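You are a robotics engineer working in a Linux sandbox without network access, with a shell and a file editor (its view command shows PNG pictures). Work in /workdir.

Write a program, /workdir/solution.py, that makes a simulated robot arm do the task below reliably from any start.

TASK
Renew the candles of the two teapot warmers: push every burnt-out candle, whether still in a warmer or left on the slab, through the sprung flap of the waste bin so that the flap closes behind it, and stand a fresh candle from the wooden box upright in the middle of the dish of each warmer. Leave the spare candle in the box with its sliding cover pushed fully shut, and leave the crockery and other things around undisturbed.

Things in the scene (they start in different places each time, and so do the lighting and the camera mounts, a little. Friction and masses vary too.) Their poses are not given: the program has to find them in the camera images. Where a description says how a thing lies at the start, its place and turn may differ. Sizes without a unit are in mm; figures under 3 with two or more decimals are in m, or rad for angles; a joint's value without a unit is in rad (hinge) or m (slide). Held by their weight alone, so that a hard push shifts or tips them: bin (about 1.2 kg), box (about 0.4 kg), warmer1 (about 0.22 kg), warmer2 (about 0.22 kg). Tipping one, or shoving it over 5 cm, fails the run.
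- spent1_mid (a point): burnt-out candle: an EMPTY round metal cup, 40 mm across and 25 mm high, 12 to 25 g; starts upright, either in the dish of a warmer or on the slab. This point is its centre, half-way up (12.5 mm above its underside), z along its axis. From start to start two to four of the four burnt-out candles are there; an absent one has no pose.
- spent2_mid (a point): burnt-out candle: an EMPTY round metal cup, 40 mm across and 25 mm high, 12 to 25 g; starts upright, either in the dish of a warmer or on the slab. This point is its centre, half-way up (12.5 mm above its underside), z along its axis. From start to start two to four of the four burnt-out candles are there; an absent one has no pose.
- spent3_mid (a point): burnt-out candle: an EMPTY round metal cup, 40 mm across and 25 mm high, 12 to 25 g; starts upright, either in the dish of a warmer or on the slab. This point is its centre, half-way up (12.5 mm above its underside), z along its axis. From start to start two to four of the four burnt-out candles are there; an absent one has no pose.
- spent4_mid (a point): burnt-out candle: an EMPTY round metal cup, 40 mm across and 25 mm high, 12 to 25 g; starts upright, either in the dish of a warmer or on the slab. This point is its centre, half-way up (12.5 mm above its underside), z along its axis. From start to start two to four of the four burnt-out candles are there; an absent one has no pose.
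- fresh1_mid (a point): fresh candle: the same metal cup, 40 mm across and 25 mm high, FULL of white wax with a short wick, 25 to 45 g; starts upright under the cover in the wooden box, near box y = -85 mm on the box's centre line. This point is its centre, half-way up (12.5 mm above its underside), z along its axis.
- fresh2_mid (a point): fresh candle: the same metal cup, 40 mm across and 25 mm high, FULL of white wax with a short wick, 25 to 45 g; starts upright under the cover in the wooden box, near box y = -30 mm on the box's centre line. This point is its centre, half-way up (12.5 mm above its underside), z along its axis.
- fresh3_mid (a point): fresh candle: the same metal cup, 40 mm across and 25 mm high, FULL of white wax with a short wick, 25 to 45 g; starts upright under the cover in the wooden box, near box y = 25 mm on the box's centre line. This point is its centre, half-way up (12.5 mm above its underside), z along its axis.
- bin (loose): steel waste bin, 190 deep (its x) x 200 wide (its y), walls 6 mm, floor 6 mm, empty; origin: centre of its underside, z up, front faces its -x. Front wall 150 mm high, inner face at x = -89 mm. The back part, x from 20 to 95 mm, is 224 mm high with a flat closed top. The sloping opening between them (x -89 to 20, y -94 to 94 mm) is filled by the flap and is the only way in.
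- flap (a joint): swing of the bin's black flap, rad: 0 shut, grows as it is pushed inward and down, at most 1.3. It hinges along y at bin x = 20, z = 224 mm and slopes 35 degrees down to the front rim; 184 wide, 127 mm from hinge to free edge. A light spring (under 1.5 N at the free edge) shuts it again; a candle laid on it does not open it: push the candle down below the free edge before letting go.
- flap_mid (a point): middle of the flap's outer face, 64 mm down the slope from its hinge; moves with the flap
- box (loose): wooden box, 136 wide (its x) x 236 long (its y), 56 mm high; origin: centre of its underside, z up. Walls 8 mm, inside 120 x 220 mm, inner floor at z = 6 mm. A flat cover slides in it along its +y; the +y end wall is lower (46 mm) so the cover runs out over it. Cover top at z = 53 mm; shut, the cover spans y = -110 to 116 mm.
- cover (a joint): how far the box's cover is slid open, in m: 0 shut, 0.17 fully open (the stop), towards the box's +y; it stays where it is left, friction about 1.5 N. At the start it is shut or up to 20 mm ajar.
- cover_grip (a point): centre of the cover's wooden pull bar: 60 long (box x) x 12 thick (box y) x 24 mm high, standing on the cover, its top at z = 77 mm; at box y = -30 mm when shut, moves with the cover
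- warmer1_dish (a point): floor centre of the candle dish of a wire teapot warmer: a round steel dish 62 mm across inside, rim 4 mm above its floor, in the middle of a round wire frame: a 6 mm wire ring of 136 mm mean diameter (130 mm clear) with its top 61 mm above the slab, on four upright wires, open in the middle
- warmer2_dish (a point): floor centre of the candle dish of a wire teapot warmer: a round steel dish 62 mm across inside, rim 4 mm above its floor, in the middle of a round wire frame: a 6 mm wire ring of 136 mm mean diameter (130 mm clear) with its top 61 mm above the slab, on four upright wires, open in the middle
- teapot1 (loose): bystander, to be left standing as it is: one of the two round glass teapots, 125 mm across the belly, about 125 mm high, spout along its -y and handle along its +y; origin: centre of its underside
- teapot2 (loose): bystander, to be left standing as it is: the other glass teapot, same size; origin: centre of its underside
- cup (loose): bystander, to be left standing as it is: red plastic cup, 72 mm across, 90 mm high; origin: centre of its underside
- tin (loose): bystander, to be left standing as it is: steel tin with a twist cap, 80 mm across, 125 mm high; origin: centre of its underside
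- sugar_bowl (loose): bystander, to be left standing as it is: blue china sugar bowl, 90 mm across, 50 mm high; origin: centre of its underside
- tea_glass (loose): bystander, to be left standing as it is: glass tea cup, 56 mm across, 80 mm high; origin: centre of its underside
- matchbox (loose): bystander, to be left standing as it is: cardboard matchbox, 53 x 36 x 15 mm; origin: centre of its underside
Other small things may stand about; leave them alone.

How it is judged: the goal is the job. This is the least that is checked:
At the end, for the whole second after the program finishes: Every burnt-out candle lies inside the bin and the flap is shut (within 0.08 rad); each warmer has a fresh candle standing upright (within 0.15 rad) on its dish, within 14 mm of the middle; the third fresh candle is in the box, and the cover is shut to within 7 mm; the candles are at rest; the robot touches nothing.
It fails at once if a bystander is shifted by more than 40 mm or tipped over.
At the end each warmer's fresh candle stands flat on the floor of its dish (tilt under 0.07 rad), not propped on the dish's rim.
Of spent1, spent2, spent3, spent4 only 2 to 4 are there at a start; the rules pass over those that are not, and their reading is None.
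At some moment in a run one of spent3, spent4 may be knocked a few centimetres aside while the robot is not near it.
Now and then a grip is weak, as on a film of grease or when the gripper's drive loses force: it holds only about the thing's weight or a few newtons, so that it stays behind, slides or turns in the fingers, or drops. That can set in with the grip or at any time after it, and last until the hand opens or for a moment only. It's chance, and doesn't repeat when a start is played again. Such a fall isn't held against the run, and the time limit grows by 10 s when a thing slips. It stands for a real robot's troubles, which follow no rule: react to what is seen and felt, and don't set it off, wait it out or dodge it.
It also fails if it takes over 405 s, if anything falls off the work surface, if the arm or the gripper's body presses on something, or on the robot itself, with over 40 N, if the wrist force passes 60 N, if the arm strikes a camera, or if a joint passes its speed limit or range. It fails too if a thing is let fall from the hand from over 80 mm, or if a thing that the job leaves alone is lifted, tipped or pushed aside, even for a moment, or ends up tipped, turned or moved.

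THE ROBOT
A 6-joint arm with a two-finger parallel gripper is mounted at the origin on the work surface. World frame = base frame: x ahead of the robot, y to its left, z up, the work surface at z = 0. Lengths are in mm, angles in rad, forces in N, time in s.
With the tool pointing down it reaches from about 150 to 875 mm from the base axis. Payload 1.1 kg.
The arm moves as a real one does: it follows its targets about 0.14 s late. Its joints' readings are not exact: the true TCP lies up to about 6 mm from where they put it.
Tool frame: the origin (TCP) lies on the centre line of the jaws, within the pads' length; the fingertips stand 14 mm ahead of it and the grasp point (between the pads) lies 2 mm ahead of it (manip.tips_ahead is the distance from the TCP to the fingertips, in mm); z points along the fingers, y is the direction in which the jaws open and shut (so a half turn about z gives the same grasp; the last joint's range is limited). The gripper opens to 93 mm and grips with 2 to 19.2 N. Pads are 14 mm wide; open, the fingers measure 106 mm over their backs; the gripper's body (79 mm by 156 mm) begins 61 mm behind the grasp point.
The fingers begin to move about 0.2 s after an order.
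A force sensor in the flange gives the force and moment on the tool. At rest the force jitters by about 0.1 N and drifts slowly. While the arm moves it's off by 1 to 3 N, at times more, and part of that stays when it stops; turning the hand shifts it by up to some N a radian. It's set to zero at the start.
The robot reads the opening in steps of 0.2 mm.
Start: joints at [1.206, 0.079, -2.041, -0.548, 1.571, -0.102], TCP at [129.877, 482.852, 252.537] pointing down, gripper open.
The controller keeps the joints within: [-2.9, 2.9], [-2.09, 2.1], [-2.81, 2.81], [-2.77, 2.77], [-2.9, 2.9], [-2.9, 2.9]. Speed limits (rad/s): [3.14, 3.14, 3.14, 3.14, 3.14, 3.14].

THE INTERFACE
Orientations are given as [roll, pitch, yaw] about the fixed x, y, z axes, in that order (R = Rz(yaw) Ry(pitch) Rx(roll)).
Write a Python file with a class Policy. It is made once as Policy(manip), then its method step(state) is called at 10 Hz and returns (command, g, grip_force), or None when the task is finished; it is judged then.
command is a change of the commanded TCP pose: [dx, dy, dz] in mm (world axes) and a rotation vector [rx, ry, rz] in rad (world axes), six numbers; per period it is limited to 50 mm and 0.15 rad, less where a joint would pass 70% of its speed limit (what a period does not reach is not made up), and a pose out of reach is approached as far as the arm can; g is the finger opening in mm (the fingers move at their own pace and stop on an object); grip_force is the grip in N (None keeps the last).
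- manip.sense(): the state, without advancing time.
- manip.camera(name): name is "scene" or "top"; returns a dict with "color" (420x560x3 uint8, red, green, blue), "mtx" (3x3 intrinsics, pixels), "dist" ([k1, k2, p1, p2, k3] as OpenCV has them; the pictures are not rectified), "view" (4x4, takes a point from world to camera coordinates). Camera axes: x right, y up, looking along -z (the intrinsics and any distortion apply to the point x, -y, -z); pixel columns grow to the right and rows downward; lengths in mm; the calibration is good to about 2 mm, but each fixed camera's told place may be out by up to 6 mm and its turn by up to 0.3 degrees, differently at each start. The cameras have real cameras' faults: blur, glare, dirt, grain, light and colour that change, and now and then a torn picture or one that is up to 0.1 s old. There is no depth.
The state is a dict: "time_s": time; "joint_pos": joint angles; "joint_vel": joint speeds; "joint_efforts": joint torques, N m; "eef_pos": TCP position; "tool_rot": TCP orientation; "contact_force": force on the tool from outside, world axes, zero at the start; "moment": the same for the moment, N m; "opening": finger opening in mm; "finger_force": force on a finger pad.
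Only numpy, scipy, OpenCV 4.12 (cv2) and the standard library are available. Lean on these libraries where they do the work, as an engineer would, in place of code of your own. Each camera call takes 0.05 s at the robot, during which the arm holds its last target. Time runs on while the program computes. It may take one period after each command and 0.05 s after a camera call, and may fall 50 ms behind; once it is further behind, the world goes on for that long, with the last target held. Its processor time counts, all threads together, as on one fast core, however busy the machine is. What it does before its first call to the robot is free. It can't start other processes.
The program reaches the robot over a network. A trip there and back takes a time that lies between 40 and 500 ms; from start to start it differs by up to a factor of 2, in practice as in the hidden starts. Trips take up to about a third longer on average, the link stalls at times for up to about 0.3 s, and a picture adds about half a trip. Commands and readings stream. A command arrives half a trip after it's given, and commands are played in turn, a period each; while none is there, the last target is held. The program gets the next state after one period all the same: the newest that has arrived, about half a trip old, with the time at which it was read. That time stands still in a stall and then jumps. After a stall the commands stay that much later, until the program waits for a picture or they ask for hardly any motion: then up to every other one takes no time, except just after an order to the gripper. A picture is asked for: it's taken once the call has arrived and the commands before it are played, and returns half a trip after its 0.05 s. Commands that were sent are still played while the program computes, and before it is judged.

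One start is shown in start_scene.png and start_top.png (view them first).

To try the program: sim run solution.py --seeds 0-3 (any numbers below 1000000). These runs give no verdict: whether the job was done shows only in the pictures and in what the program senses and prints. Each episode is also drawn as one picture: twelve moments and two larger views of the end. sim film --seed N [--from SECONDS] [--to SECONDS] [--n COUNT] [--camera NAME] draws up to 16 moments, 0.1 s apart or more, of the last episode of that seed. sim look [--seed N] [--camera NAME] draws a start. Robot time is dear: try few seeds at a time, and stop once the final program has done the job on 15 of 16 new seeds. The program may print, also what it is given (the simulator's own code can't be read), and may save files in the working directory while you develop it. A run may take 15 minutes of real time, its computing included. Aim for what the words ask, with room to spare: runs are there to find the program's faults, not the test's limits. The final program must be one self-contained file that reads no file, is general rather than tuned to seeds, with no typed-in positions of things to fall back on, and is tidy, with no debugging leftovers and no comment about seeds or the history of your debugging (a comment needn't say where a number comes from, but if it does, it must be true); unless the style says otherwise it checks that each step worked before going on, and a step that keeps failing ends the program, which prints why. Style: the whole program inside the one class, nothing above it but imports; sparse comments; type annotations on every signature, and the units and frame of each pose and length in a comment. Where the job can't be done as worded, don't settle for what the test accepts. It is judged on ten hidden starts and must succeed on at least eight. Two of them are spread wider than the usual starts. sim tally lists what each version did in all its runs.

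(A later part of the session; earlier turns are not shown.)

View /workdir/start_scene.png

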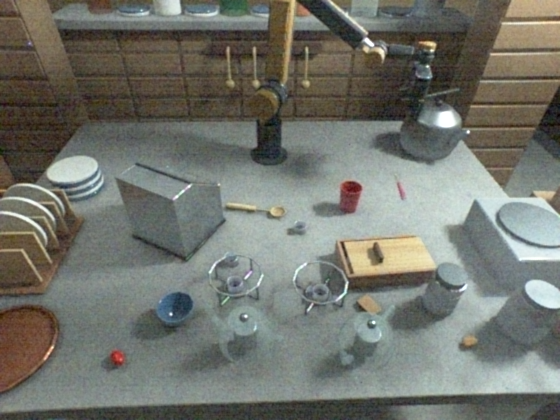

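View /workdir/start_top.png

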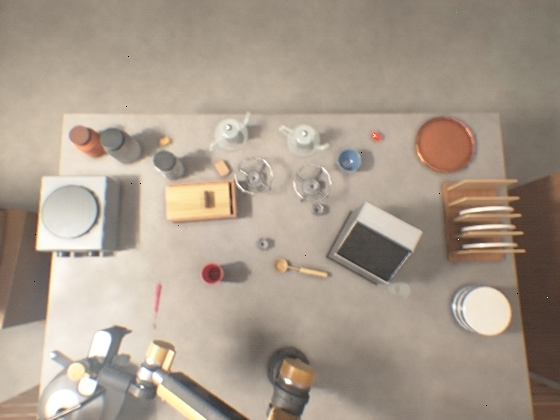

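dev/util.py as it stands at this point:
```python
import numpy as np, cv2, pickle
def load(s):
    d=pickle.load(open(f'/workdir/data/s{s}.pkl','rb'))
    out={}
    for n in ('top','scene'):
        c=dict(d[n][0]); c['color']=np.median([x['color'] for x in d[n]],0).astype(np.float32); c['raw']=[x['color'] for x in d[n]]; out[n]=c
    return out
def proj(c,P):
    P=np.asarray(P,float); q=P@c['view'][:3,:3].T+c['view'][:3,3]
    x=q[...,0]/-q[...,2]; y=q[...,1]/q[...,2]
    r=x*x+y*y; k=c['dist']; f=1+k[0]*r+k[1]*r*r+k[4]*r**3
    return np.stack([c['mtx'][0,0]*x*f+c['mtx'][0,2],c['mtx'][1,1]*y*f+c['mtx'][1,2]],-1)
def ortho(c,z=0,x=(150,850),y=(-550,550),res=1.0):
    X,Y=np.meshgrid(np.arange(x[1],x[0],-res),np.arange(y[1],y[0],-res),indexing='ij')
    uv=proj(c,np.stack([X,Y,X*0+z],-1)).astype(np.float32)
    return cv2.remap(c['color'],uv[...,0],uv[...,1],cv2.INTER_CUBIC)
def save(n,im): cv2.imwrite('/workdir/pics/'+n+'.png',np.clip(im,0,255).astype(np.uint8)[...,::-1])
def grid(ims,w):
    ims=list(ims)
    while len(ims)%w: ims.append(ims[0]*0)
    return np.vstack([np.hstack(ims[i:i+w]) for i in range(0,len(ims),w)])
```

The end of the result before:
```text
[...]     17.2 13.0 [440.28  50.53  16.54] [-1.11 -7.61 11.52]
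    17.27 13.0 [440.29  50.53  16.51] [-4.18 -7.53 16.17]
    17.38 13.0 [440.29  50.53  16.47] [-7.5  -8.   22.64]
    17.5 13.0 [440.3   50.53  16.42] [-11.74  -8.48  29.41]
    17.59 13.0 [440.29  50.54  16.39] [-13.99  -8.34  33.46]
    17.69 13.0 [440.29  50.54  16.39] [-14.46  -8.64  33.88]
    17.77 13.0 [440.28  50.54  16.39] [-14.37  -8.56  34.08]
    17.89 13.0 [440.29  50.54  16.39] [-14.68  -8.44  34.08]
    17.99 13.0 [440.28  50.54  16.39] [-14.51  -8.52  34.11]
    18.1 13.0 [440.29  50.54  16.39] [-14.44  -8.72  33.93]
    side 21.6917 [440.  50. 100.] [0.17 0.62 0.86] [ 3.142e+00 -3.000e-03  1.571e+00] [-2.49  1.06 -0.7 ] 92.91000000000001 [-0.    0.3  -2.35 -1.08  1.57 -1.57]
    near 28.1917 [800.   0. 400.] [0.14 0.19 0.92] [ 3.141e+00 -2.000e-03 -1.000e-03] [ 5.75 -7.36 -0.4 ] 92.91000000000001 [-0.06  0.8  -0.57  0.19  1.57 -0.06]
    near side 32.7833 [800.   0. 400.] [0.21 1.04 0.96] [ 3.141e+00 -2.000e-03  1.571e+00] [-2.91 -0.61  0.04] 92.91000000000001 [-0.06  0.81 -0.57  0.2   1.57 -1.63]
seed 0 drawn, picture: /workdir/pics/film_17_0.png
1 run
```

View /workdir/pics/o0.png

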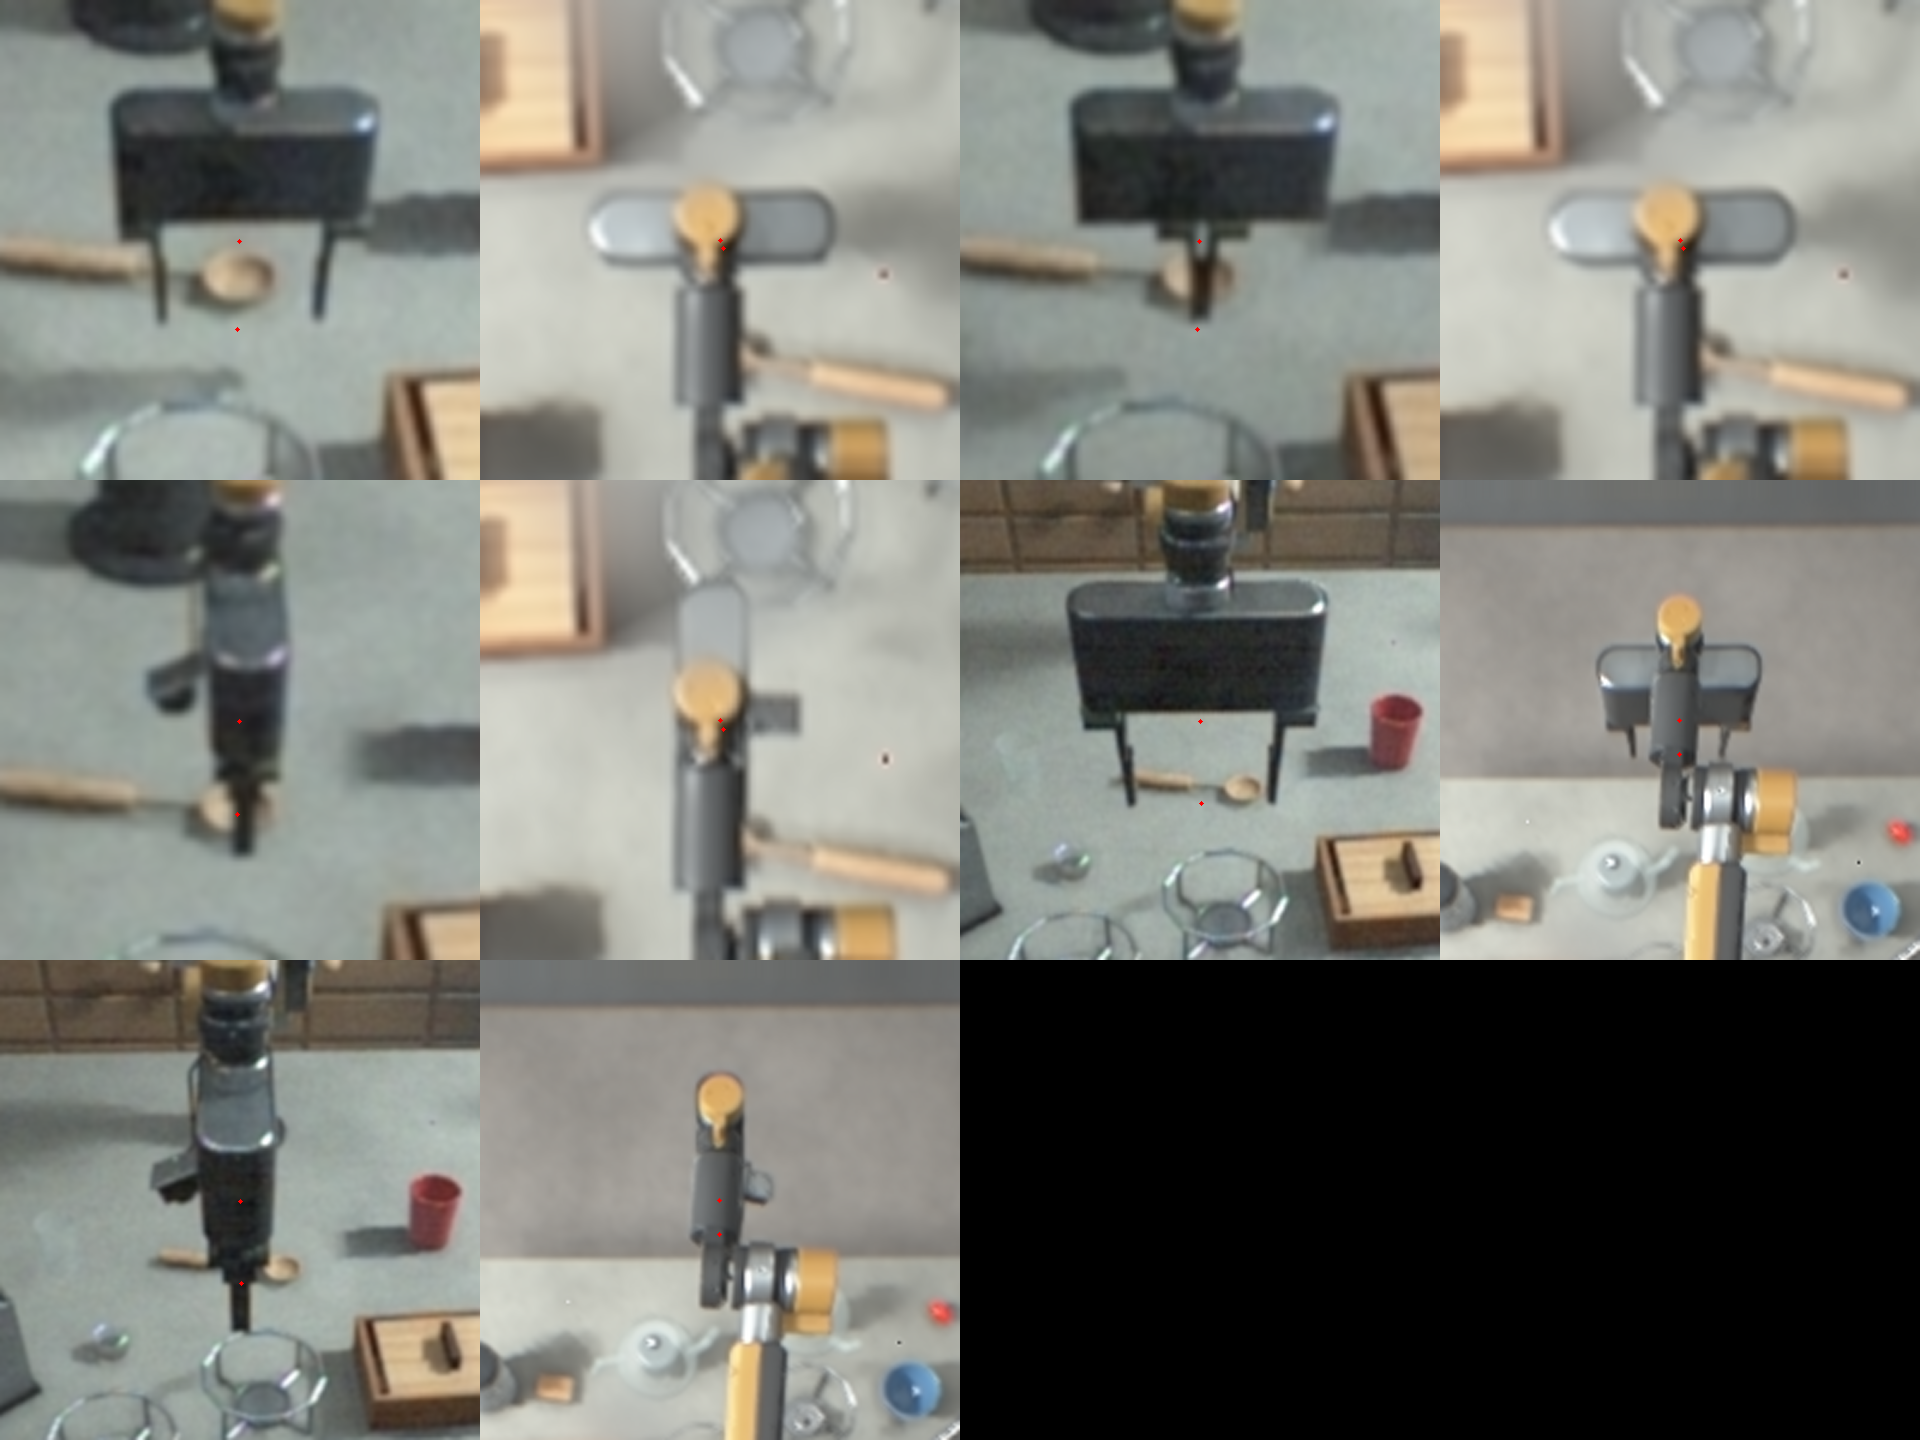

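```bash
cd /workdir/dev; cat > p1.py <<'E'
from util import *
from scipy import ndimage, optimize
def prep(c):
    im=np.median(c['raw'],0).astype(np.float32)
    med=cv2.medianBlur(im,3)
    return im
def orth(c,img,z,res=2):
    d=dict(c);d['color']=img; return ortho(d,z,res=res)
ims=[]
for s in range(16):
    d=load(s); row=[];sc=[]
    for n in d:
        c=d[n]; g=cv2.GaussianBlur(c['color'].mean(2),(0,0),.6)
        k=cv2.getStructuringElement(cv2.MORPH_ELLIPSE,(5,5))
        r=np.abs(g-cv2.medianBlur(g.astype(np.uint8),9))
        r=np.tanh(r/15)
        o=orth(c,r.astype(np.float32),58)
        yy,xx=np.mgrid[-45:46,-45:46]*2.;rr=np.hypot(xx,yy)
        a=np.exp(-(rr-66.5)**2/18);b=np.exp(-(rr-56)**2/18)+np.exp(-(rr-78)**2/18)
        S=cv2.filter2D(o,-1,a/a.sum()-b/b.sum()); sc.append(S); row+=[o*255]
    T=sum(cv2.dilate(S,np.ones((7,7))) for S in sc); T=cv2.GaussianBlur(T,(0,0),2)
    out=[]
    for i in range(3):
        j=np.unravel_index(T.argmax(),T.shape); v=T[j]; cv2.circle(T,j[::-1],50,0,-1); q=[]
        for S in sc:
            w=S[j[0]-8:j[0]+9,j[1]-8:j[1]+9]; m=np.unravel_index(w.argmax(),w.shape); q.append((850-2*(j[0]-8+m[0]),550-2*(j[1]-8+m[1]),w.max()))
        out.append(f'{v:.2f} ({q[0][0]},{q[0][1]}) d({q[1][0]-q[0][0]},{q[1][1]-q[0][1]}) {q[0][2]:.2f} {q[1][2]:.2f}')
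    print(s,' | '.join(out))
    if s in(0,6,9,11,13,14): ims+=row
save('o0',np.dstack([grid(ims,4)]*3))
E
python3 p1.py
```

View /workdir/pics/o0.png

```text
0 0.54 (692,-138) d(-12,-2) 0.26 0.33 | 0.44 (598,24) d(-12,-2) 0.20 0.27 | 0.31 (562,306) d(-10,2) 0.18 0.16
1 0.44 (462,-190) d(12,-10) 0.26 0.27 | 0.44 (640,-56) d(12,-12) 0.19 0.32 | 0.28 (390,224) d(0,-10) 0.15 0.14
2 0.60 (612,-154) d(2,4) 0.28 0.33 | 0.52 (588,88) d(-4,2) 0.26 0.28 | 0.30 (482,330) d(4,4) 0.15 0.16
3 0.60 (706,-18) d(6,2) 0.17 0.44 | 0.51 (646,-180) d(6,2) 0.18 0.35 | 0.34 (484,310) d(8,4) 0.20 0.16
4 0.50 (640,-220) d(4,-2) 0.24 0.27 | 0.45 (346,-548) d(-8,0) 0.20 0.28 | 0.45 (544,-82) d(4,-4) 0.23 0.24
5 0.63 (548,64) d(0,-4) 0.31 0.34 | 0.38 (558,-238) d(8,-8) 0.16 0.22 | 0.26 (392,256) d(0,2) 0.13 0.14
6 0.58 (666,-44) d(4,2) 0.27 0.33 | 0.54 (508,66) d(2,2) 0.25 0.30 | 0.23 (474,348) d(-6,2) 0.10 0.13
7 0.62 (548,-92) d(-2,2) 0.31 0.33 | 0.38 (592,-266) d(0,4) 0.18 0.21 | 0.33 (472,332) d(6,6) 0.21 0.14
8 0.53 (566,14) d(4,2) 0.29 0.25 | 0.44 (564,-190) d(8,4) 0.24 0.21 | 0.25 (504,240) d(8,2) 0.11 0.15
9 0.38 (626,-58) d(-6,-2) 0.16 0.23 | 0.38 (634,116) d(-4,4) 0.15 0.24 | 0.28 (498,342) d(12,8) 0.14 0.17
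10 0.63 (552,-68) d(8,6) 0.31 0.36 | 0.56 (666,-206) d(12,4) 0.24 0.36 | 0.36 (328,-548) d(12,0) 0.21 0.19
11 0.38 (500,116) d(8,-4) 0.09 0.31 | 0.36 (346,-338) d(-8,-4) 0.17 0.19 | 0.27 (516,-98) d(14,-8) 0.08 0.20
12 0.55 (622,-76) d(8,-4) 0.29 0.29 | 0.33 (638,-244) d(4,2) 0.17 0.18 | 0.20 (582,366) d(0,-2) 0.06 0.14
13 0.57 (572,18) d(-8,-6) 0.32 0.27 | 0.43 (524,-184) d(-2,-2) 0.23 0.21 | 0.27 (388,304) d(18,0) 0.17 0.16
14 0.55 (560,-152) d(4,-2) 0.25 0.32 | 0.50 (602,66) d(4,-4) 0.24 0.28 | 0.32 (508,326) d(6,2) 0.15 0.18
15 0.52 (596,-136) d(6,-6) 0.27 0.28 | 0.51 (626,58) d(4,-6) 0.35 0.17 | 0.25 (464,-406) d(12,2) 0.15 0.12
```

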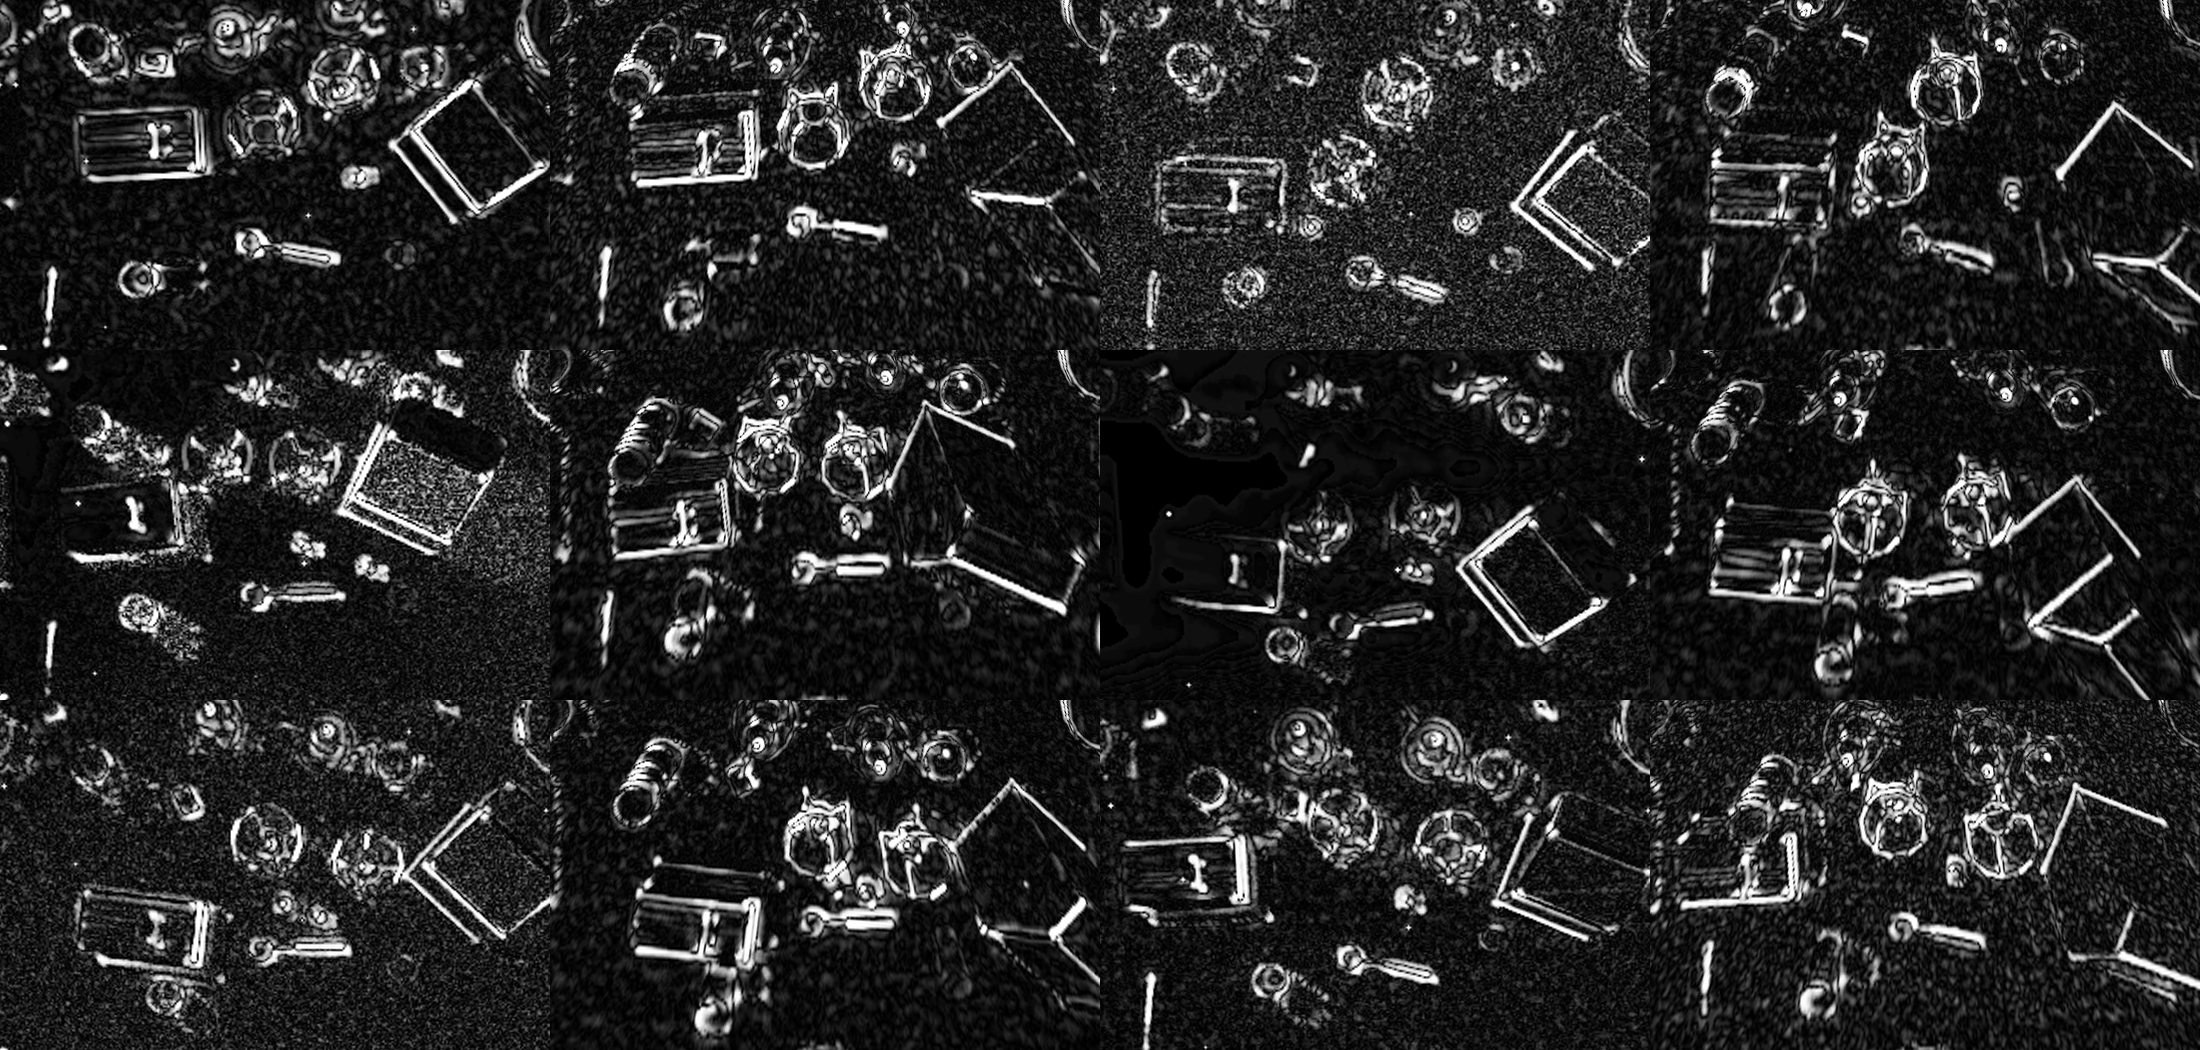

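```bash
cd /workdir/dev; python3 - <<'E'
from util import *
ims=[]
for s,p in [(0,(598,24)),(0,(692,-138)),(3,(706,-18)),(7,(548,-92)),(15,(626,58)),(11,(500,116)),(9,(626,-58)),(14,(560,-152)),(13,(572,18))]:
    d=load(s)
    for n in d:
        c=d[n]; uv=proj(c,np.array([*p,30])); a=cv2.resize(cv2.getRectSubPix(c['color'],(64,64),tuple(uv)),(320,320),interpolation=cv2.INTER_CUBIC)
        lo,hi=np.percentile(a,[.2,99.5]); ims.append((a-lo)/(hi-lo)*255)
save('o0',grid(ims,6))
E
```

View /workdir/pics/o0.png

View /workdir/pics/film_17_0.png

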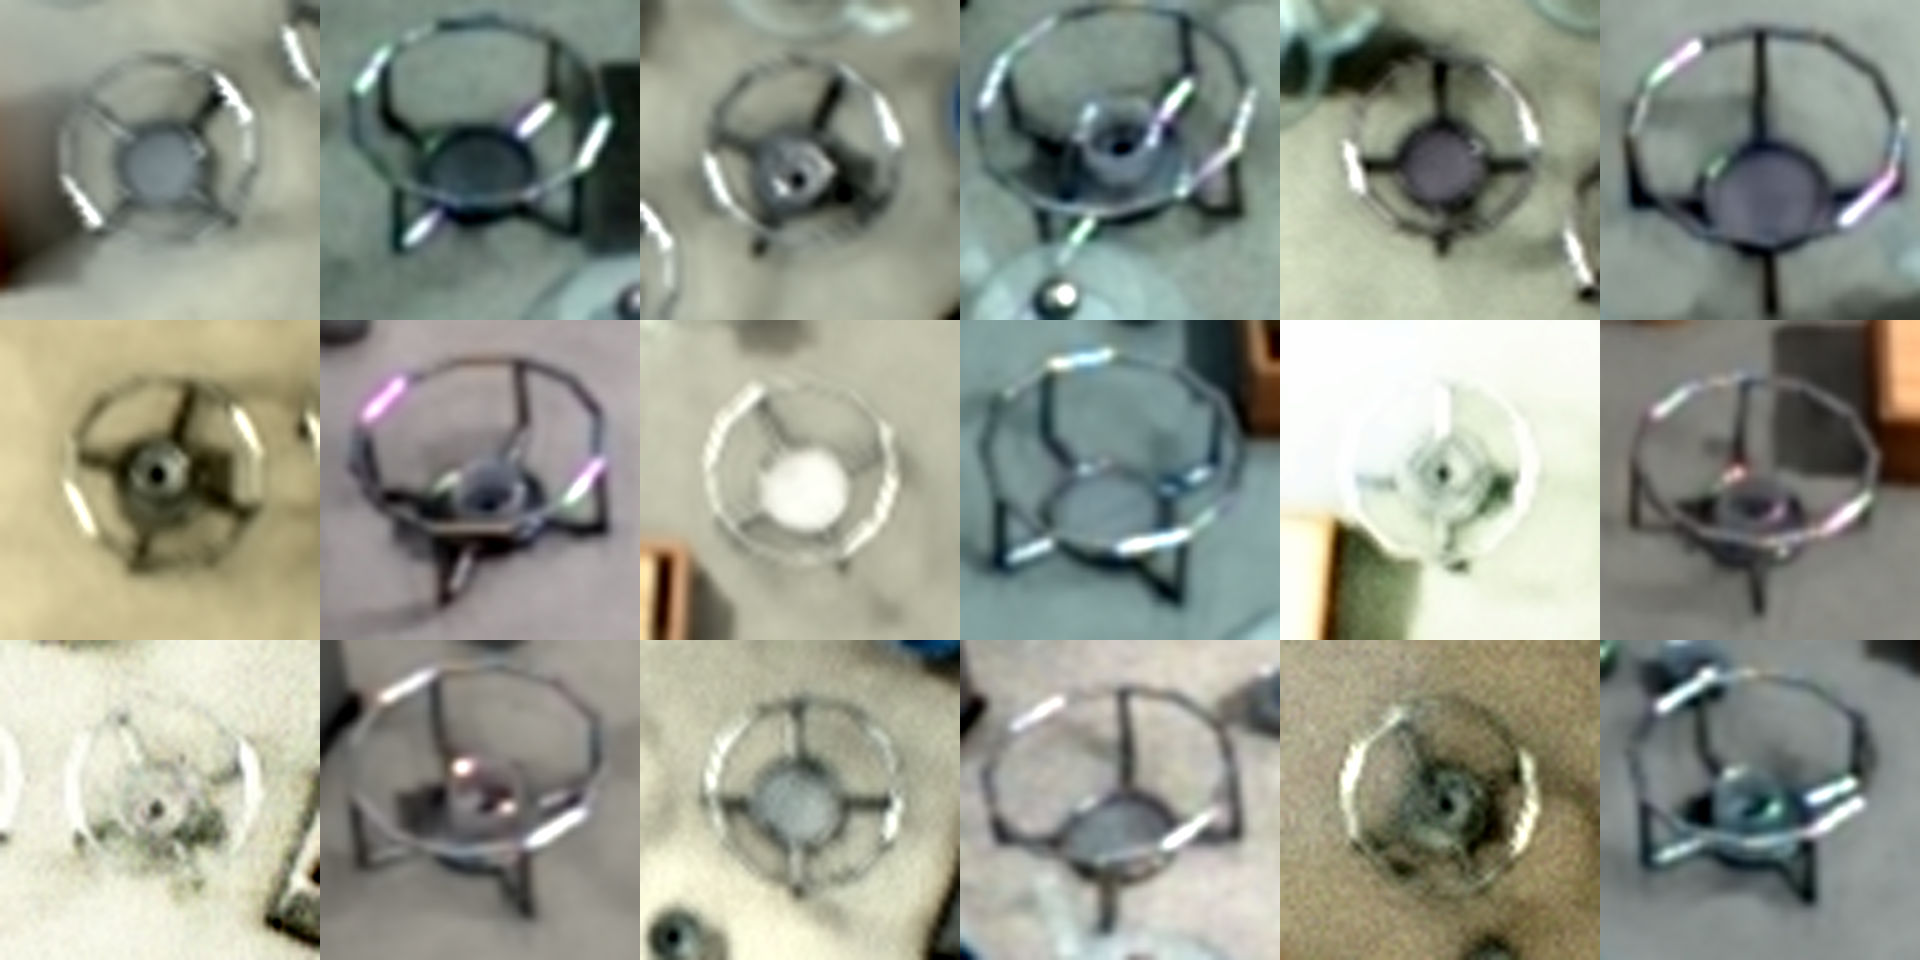

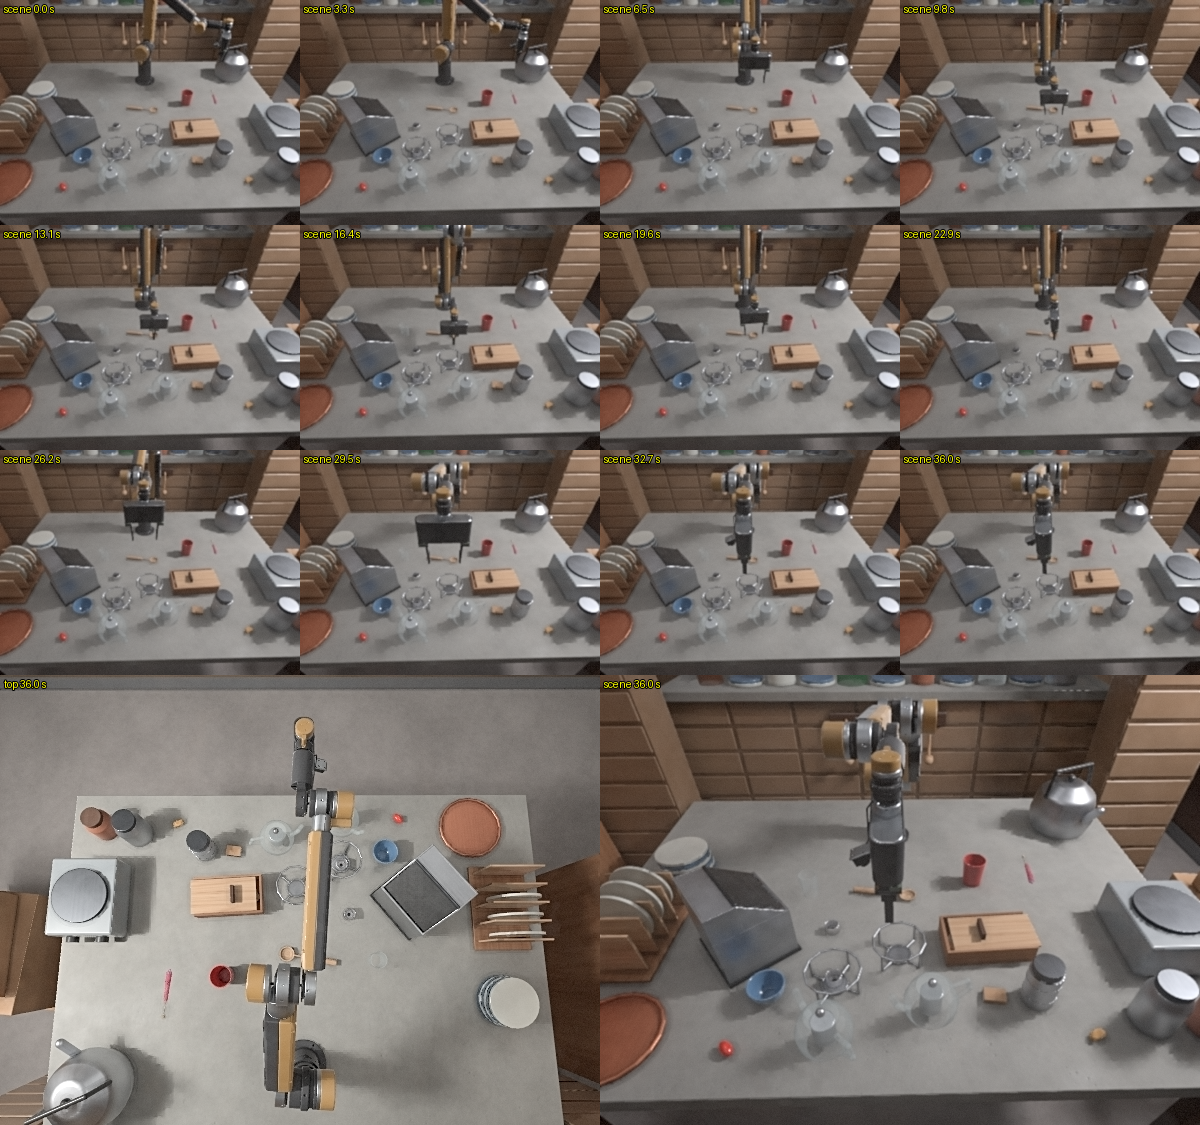

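```bash
cd /workdir/dev; cat > vis.py <<'E'
from typing import Any, Callable, Generator, Optional

import cv2
import numpy as np
from scipy import ndimage, optimize, spatial
from scipy.spatial.transform import Rotation


class Policy:
    X_MAX, Y_MAX, CELL = 870.0, 570.0, 2.0
    RING_Z = 58.0
    DISH_Z = 9.0

    def __init__(self, manip: Any) -> None:
        self.manip = manip
        self.shift = {"top": np.zeros(3), "scene": np.zeros(3)}
        xs, ys = np.arange(self.X_MAX, 150, -self.CELL), np.arange(self.Y_MAX, -self.Y_MAX, -self.CELL)
        self.grid = np.stack(np.meshgrid(xs, ys, indexing="ij"), -1)

    def picture(self, name: str, count: int = 3) -> dict:
        shots = [self.manip.camera(name) for _ in range(count)]
        rgb = np.median([s["color"] for s in shots], axis=0).astype(np.float32)
        grey = rgb.mean(2)
        around = np.ones((3, 3), np.uint8)
        around[1, 1] = 0
        stuck = (cv2.erode(grey, around) - grey > 45) | (grey - cv2.dilate(grey, around) > 60)
        rgb[stuck] = cv2.medianBlur(rgb, 3)[stuck]
        view = dict(shots[0], name=name, color=rgb, grey=rgb.mean(2), eye=np.linalg.inv(shots[0]["view"])[:3, 3])
        gx, gy = (ndimage.gaussian_filter(rgb, (0.8, 0.8, 0), order=o) for o in ((0, 1, 0), (1, 0, 0)))
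        view["edge"] = np.dstack([(gx * gx).mean(2), (gx * gy).mean(2), (gy * gy).mean(2)])
        view["ridge"] = np.dstack([ndimage.gaussian_filter(view["grey"], 1.1, order=o) for o in ((0, 2), (1, 1), (2, 0))])
        return view

    def project(self, view: dict, points: np.ndarray) -> np.ndarray:
        local = (points + self.shift[view["name"]]) @ view["view"][:3, :3].T + view["view"][:3, 3]
        xy = local[..., :2] / local[..., 2:] * [-1, 1]
        r2 = (xy ** 2).sum(-1, keepdims=True)
        k1, k2, _, _, k3 = view["dist"]
        return xy * (1 + r2 * (k1 + r2 * (k2 + r2 * k3))) * view["mtx"].diagonal()[:2] + view["mtx"][:2, 2]

    def sample(self, view: dict, image: np.ndarray, points: np.ndarray) -> np.ndarray:
        uv = self.project(view, points).astype(np.float32)
        return cv2.remap(image, uv, None, cv2.INTER_CUBIC, borderMode=cv2.BORDER_REPLICATE)

    @staticmethod
    def raised(xy: np.ndarray, z: float) -> np.ndarray:
        return np.concatenate([xy, np.full(xy.shape[:-1] + (1,), z)], -1)

    def plan(self, view: dict, image: np.ndarray, z: float) -> np.ndarray:
        return self.sample(view, image, self.raised(self.grid, z))

    @staticmethod
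    def place(poses: np.ndarray, points: np.ndarray) -> np.ndarray:
        poses, points = np.asarray(poses, float)[..., None, :], np.asarray(points, float)
        c, s = np.cos(poses[..., 2]), np.sin(poses[..., 2])
        x, y, z = points.T
        return np.stack([poses[..., 0] + c * x - s * y, poses[..., 1] + s * x + c * y, z + 0 * c], -1)

    @staticmethod
    def trace(lines: list, step: float = 7.0) -> np.ndarray:
        rows = []
        for line in lines:
            line = np.asarray(line, float)
            for a, b in zip(line, line[1:]):
                length = np.linalg.norm(b - a)
                n = max(1, round(length / step))
                rows += [[a + (b - a) * (i + 0.5) / n, (b - a) / length] for i in range(n)]
        return np.array(rows)

    def support(self, view: dict, kind: str, model: np.ndarray, poses: np.ndarray) -> np.ndarray:
        points = self.place(poses, model[:, 0])
        t = self.project(view, self.place(poses, model.sum(1))) - self.project(view, points)
        tx, ty = np.moveaxis(t / np.linalg.norm(t, axis=-1, keepdims=True), -1, 0)
        xx, xy, yy = np.moveaxis(self.sample(view, view[kind], points), -1, 0)
        across = xx * ty * ty - 2 * xy * tx * ty + yy * tx * tx
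        across, along = np.abs(across), np.abs(xx + yy - across)
        if kind == "edge":
            across, along = np.sqrt(across), np.sqrt(along)
        return (np.log1p(across / 3) - np.log1p(along / 3)).mean(-1)

    @staticmethod
    def climb(score: Callable, start: np.ndarray, steps: tuple, reach: int = 2, rounds: int = 5) -> tuple:
        best, steps = np.array(start, float), np.array(steps, float)
        spans = [range(-reach, reach + 1) if s else [0] for s in steps]
        lattice = np.stack(np.meshgrid(*spans), -1).reshape(-1, len(steps))
        for _ in range(rounds):
            trials = best + lattice * steps
            values = score(trials)
            best, steps = trials[values.argmax()], steps / 2
        return best, float(values.max())

    def peaks(self, score: np.ndarray, count: int, apart: float) -> list:
        score, found = score.copy(), []
        for _ in range(count):
            row, col = np.unravel_index(score.argmax(), score.shape)
            found.append((self.grid[row, col], float(score[row, col])))
            cv2.circle(score, (int(col), int(row)), int(apart / self.CELL), -1e9, -1)
        return found

    def warmer_model(self) -> np.ndarray:
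        turn = np.arange(13) * np.pi / 6
        ring = self.raised(68 * np.c_[np.cos(turn), np.sin(turn)], self.RING_Z)
        legs = [[p * [1, 1, 0.85], p * [1, 1, 0.05], p * [0.55, 0.55, 0.05]] for p in ring[:12:3]]
        return self.trace([ring, *legs], 6)

    def find_warmers(self, views: list) -> list:
        total = 0
        for view in views:
            flat = self.plan(view, view["grey"], self.RING_Z)
            xx, xy, yy = (ndimage.gaussian_filter(flat, 2.0, order=o) * 3.3 for o in ((0, 2), (1, 1), (2, 0)))
            votes = 0
            for turn in np.arange(18) * np.pi / 18:
                c, s = np.cos(turn), np.sin(turn)
                across = xx * c * c + 2 * xy * c * s + yy * s * s
                wire = np.tanh(np.abs(across) / 4) - np.tanh(np.abs(xx + yy - across) / 4)
                for r in (-67 / self.CELL, 67 / self.CELL):
                    votes = votes + cv2.warpAffine(wire, np.float32([[1, 0, r * c], [0, 1, r * s]]), wire.shape[::-1]) / 36
            total = total + cv2.GaussianBlur(cv2.dilate(votes, np.ones((9, 7))), (0, 0), 2)
        model, fits = self.warmer_model(), []
        ring = model[model[:, 0, 2] == self.RING_Z]
        for xy, vote in self.peaks(total, 4, 120):
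            def in_scene(p: np.ndarray) -> np.ndarray:
                return self.support(views[1], "ridge", model, p)
            rough = self.climb(lambda p: self.support(views[1], "ridge", ring, p), [*xy, 0], (3, 3, 0), 6, 2)[0]
            rough = self.climb(in_scene, rough, (0, 0, np.pi / 36), 9, 1)[0]
            pose, quality = self.climb(in_scene, rough, (2, 2, 0.04))
            rough = self.climb(lambda p: self.support(views[0], "ridge", model, p), pose, (2.5, 2.5, 0), 9, 1)[0]
            above, q2 = self.climb(lambda p: self.support(views[0], "ridge", model, p), rough, (1, 1, 0))
            fits.append((quality + q2, pose, above, vote, quality, q2))
        return sorted(fits, key=lambda f: -f[0])
E
cat > t1.py <<'E'
from util import *
import vis,time
class M:
    def __init__(s,seed): s.d=pickle.load(open(f'../data/s{seed}.pkl','rb')); s.i=0
    def camera(s,n): s.i+=1; return s.d[n][s.i%len(s.d[n])]
np.set_printoptions(precision=1,suppress=True)
if __name__=='__main__':
  for s in range(16):
    P=vis.Policy(M(s)); t=time.time(); V=[P.picture(n,4) for n in('top','scene')]; t1=time.time()
    f=P.find_warmers(V)
    print(s,'%.2f %.2f'%(t1-t,time.time()-t1),' | '.join(f'{a[1][:2]} {(a[2]-a[1])[:2]} v{a[3]:.2f} s{a[4]:.2f} t{a[5]:.2f}' for a in f[:3]))
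E
OMP_NUM_THREADS=1 python3 t1.py
```

```text
0 0.12 0.30 [ 677.6 -140. ] [13.4  2.2] v0.78 s0.88 t0.65 | [585.  23.] [26.2  8.8] v0.83 s0.97 t0.43 | [557.  199.2] [18.  -3.2] v0.76 s0.53 t0.33
1 0.13 0.31 [649.6 -68.1] [-18.4   8.3] v0.88 s0.84 t0.47 | [ 473.4 -200.4] [-13.6  10.2] v0.83 s0.79 t0.46 | [403.9 255.5] [-17.4  20.8] v0.88 s0.41 t0.33
2 0.12 0.29 [583.1  89.1] [ 8.  -1.8] v0.78 s0.84 t0.51 | [ 613.2 -149.4] [ 0.4 -4.4] v0.76 s0.82 t0.46 | [481.9 251. ] [ -7.  -11.5] v0.71 s0.50 t0.31
3 0.12 0.29 [711.2 -15.4] [-3.6 -3.4] v0.81 s1.07 t0.55 | [ 651.4 -176.4] [-2.2 -4.1] v0.88 s0.99 t0.38 | [472.1 202.8] [ 3.5 -3.2] v0.71 s0.43 t0.47
4 0.12 0.31 [ 642.8 -223. ] [-1.1  2.1] v0.86 s0.96 t0.47 | [544.1 -83.8] [-0.6 -0.4] v0.70 s0.84 t0.52 | [498.  122.5] [-6.6  7.9] v0.64 s0.44 t0.32
5 0.13 0.31 [547.9  58.9] [0.6 6.3] v0.96 s0.94 t0.60 | [ 567.6 -247.2] [-3.   5.5] v0.77 s0.83 t0.50 | [396.8 267. ] [-10.7   2.9] v0.85 s0.50 t0.39
6 0.13 0.31 [667.9 -42. ] [-1.6 -2.6] v0.93 s0.93 t0.45 | [511.9  65.2] [-0.9  0.6] v0.68 s0.74 t0.49 | [474.  367.9] [  0.  -22.3] v0.76 s0.42 t0.19
7 0.12 0.29 [545.6 -90.2] [ 2.6 -2.9] v0.89 s0.86 t0.65 | [ 591.5 -262.8] [ 2.9 -3.4] v0.79 s0.86 t0.38 | [470.9 231.6] [10.9  7.5] v0.83 s0.37 t0.42
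8 0.12 0.31 [ 571.6 -186.9] [-5.  -2.9] v0.84 s1.07 t0.35 | [573.6  12.2] [-6.4  1. ] v0.84 s0.84 t0.43 | [513.2 221.2] [-20.5   4.4] v0.91 s0.55 t0.41
9 0.13 0.28 [617.4 -58.4] [10.7 -0.2] v0.79 s0.91 t0.40 | [630.6 115.9] [13.2 -0.1] v0.80 s0.86 t0.39 | [ 766.6 -303.8] [-23.8  21.6] v0.61 s0.41 t0.26
10 0.12 0.30 [558.4 -63.4] [-7.1 -3.8] v0.95 s0.91 t0.59 | [ 676.2 -201.1] [-2.8 -2.6] v0.88 s0.78 t0.40 | [487.6 309.6] [-12.6  -4.1] v0.89 s0.39 t0.40
11 0.12 0.29 [509.1 110.5] [-9.2  7.5] v0.98 s0.92 t0.37 | [ 523.6 -104.1] [1.4 7.5] v0.76 s0.81 t0.30 | [ 339.1 -336.8] [ 16.2 -13.8] v0.72 s0.43 t0.28
12 0.12 0.31 [628.6 -81.2] [-7.   3.6] v0.90 s0.86 t0.56 | [ 644.2 -248.4] [-6.  3.] v0.80 s0.75 t0.45 | [575.6 281.4] [-20.    5.1] v0.74 s0.33 t0.43
13 0.12 0.29 [563.9  14. ] [4.9 2.9] v0.82 s0.96 t0.36 | [ 519.4 -186.2] [8.6 1. ] v0.74 s0.77 t0.42 | [378.5 209.4] [ 22.  -15.1] v0.73 s0.47 t0.32
14 0.11 0.30 [604.1  60.5] [0.9 3.8] v0.90 s1.04 t0.50 | [ 564.9 -154.2] [-4.1 -4.3] v0.96 s0.97 t0.45 | [500.5 311.5] [6.4 0. ] v0.86 s0.47 t0.34
15 0.12 0.31 [627.2  53.1] [0.9 1.9] v0.88 s0.79 t0.60 | [ 599.5 -139.8] [-2.   2.3] v0.88 s0.84 t0.45 | [516.4 187.2] [-16.9  21. ] v0.80 s0.35 t0.55
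```

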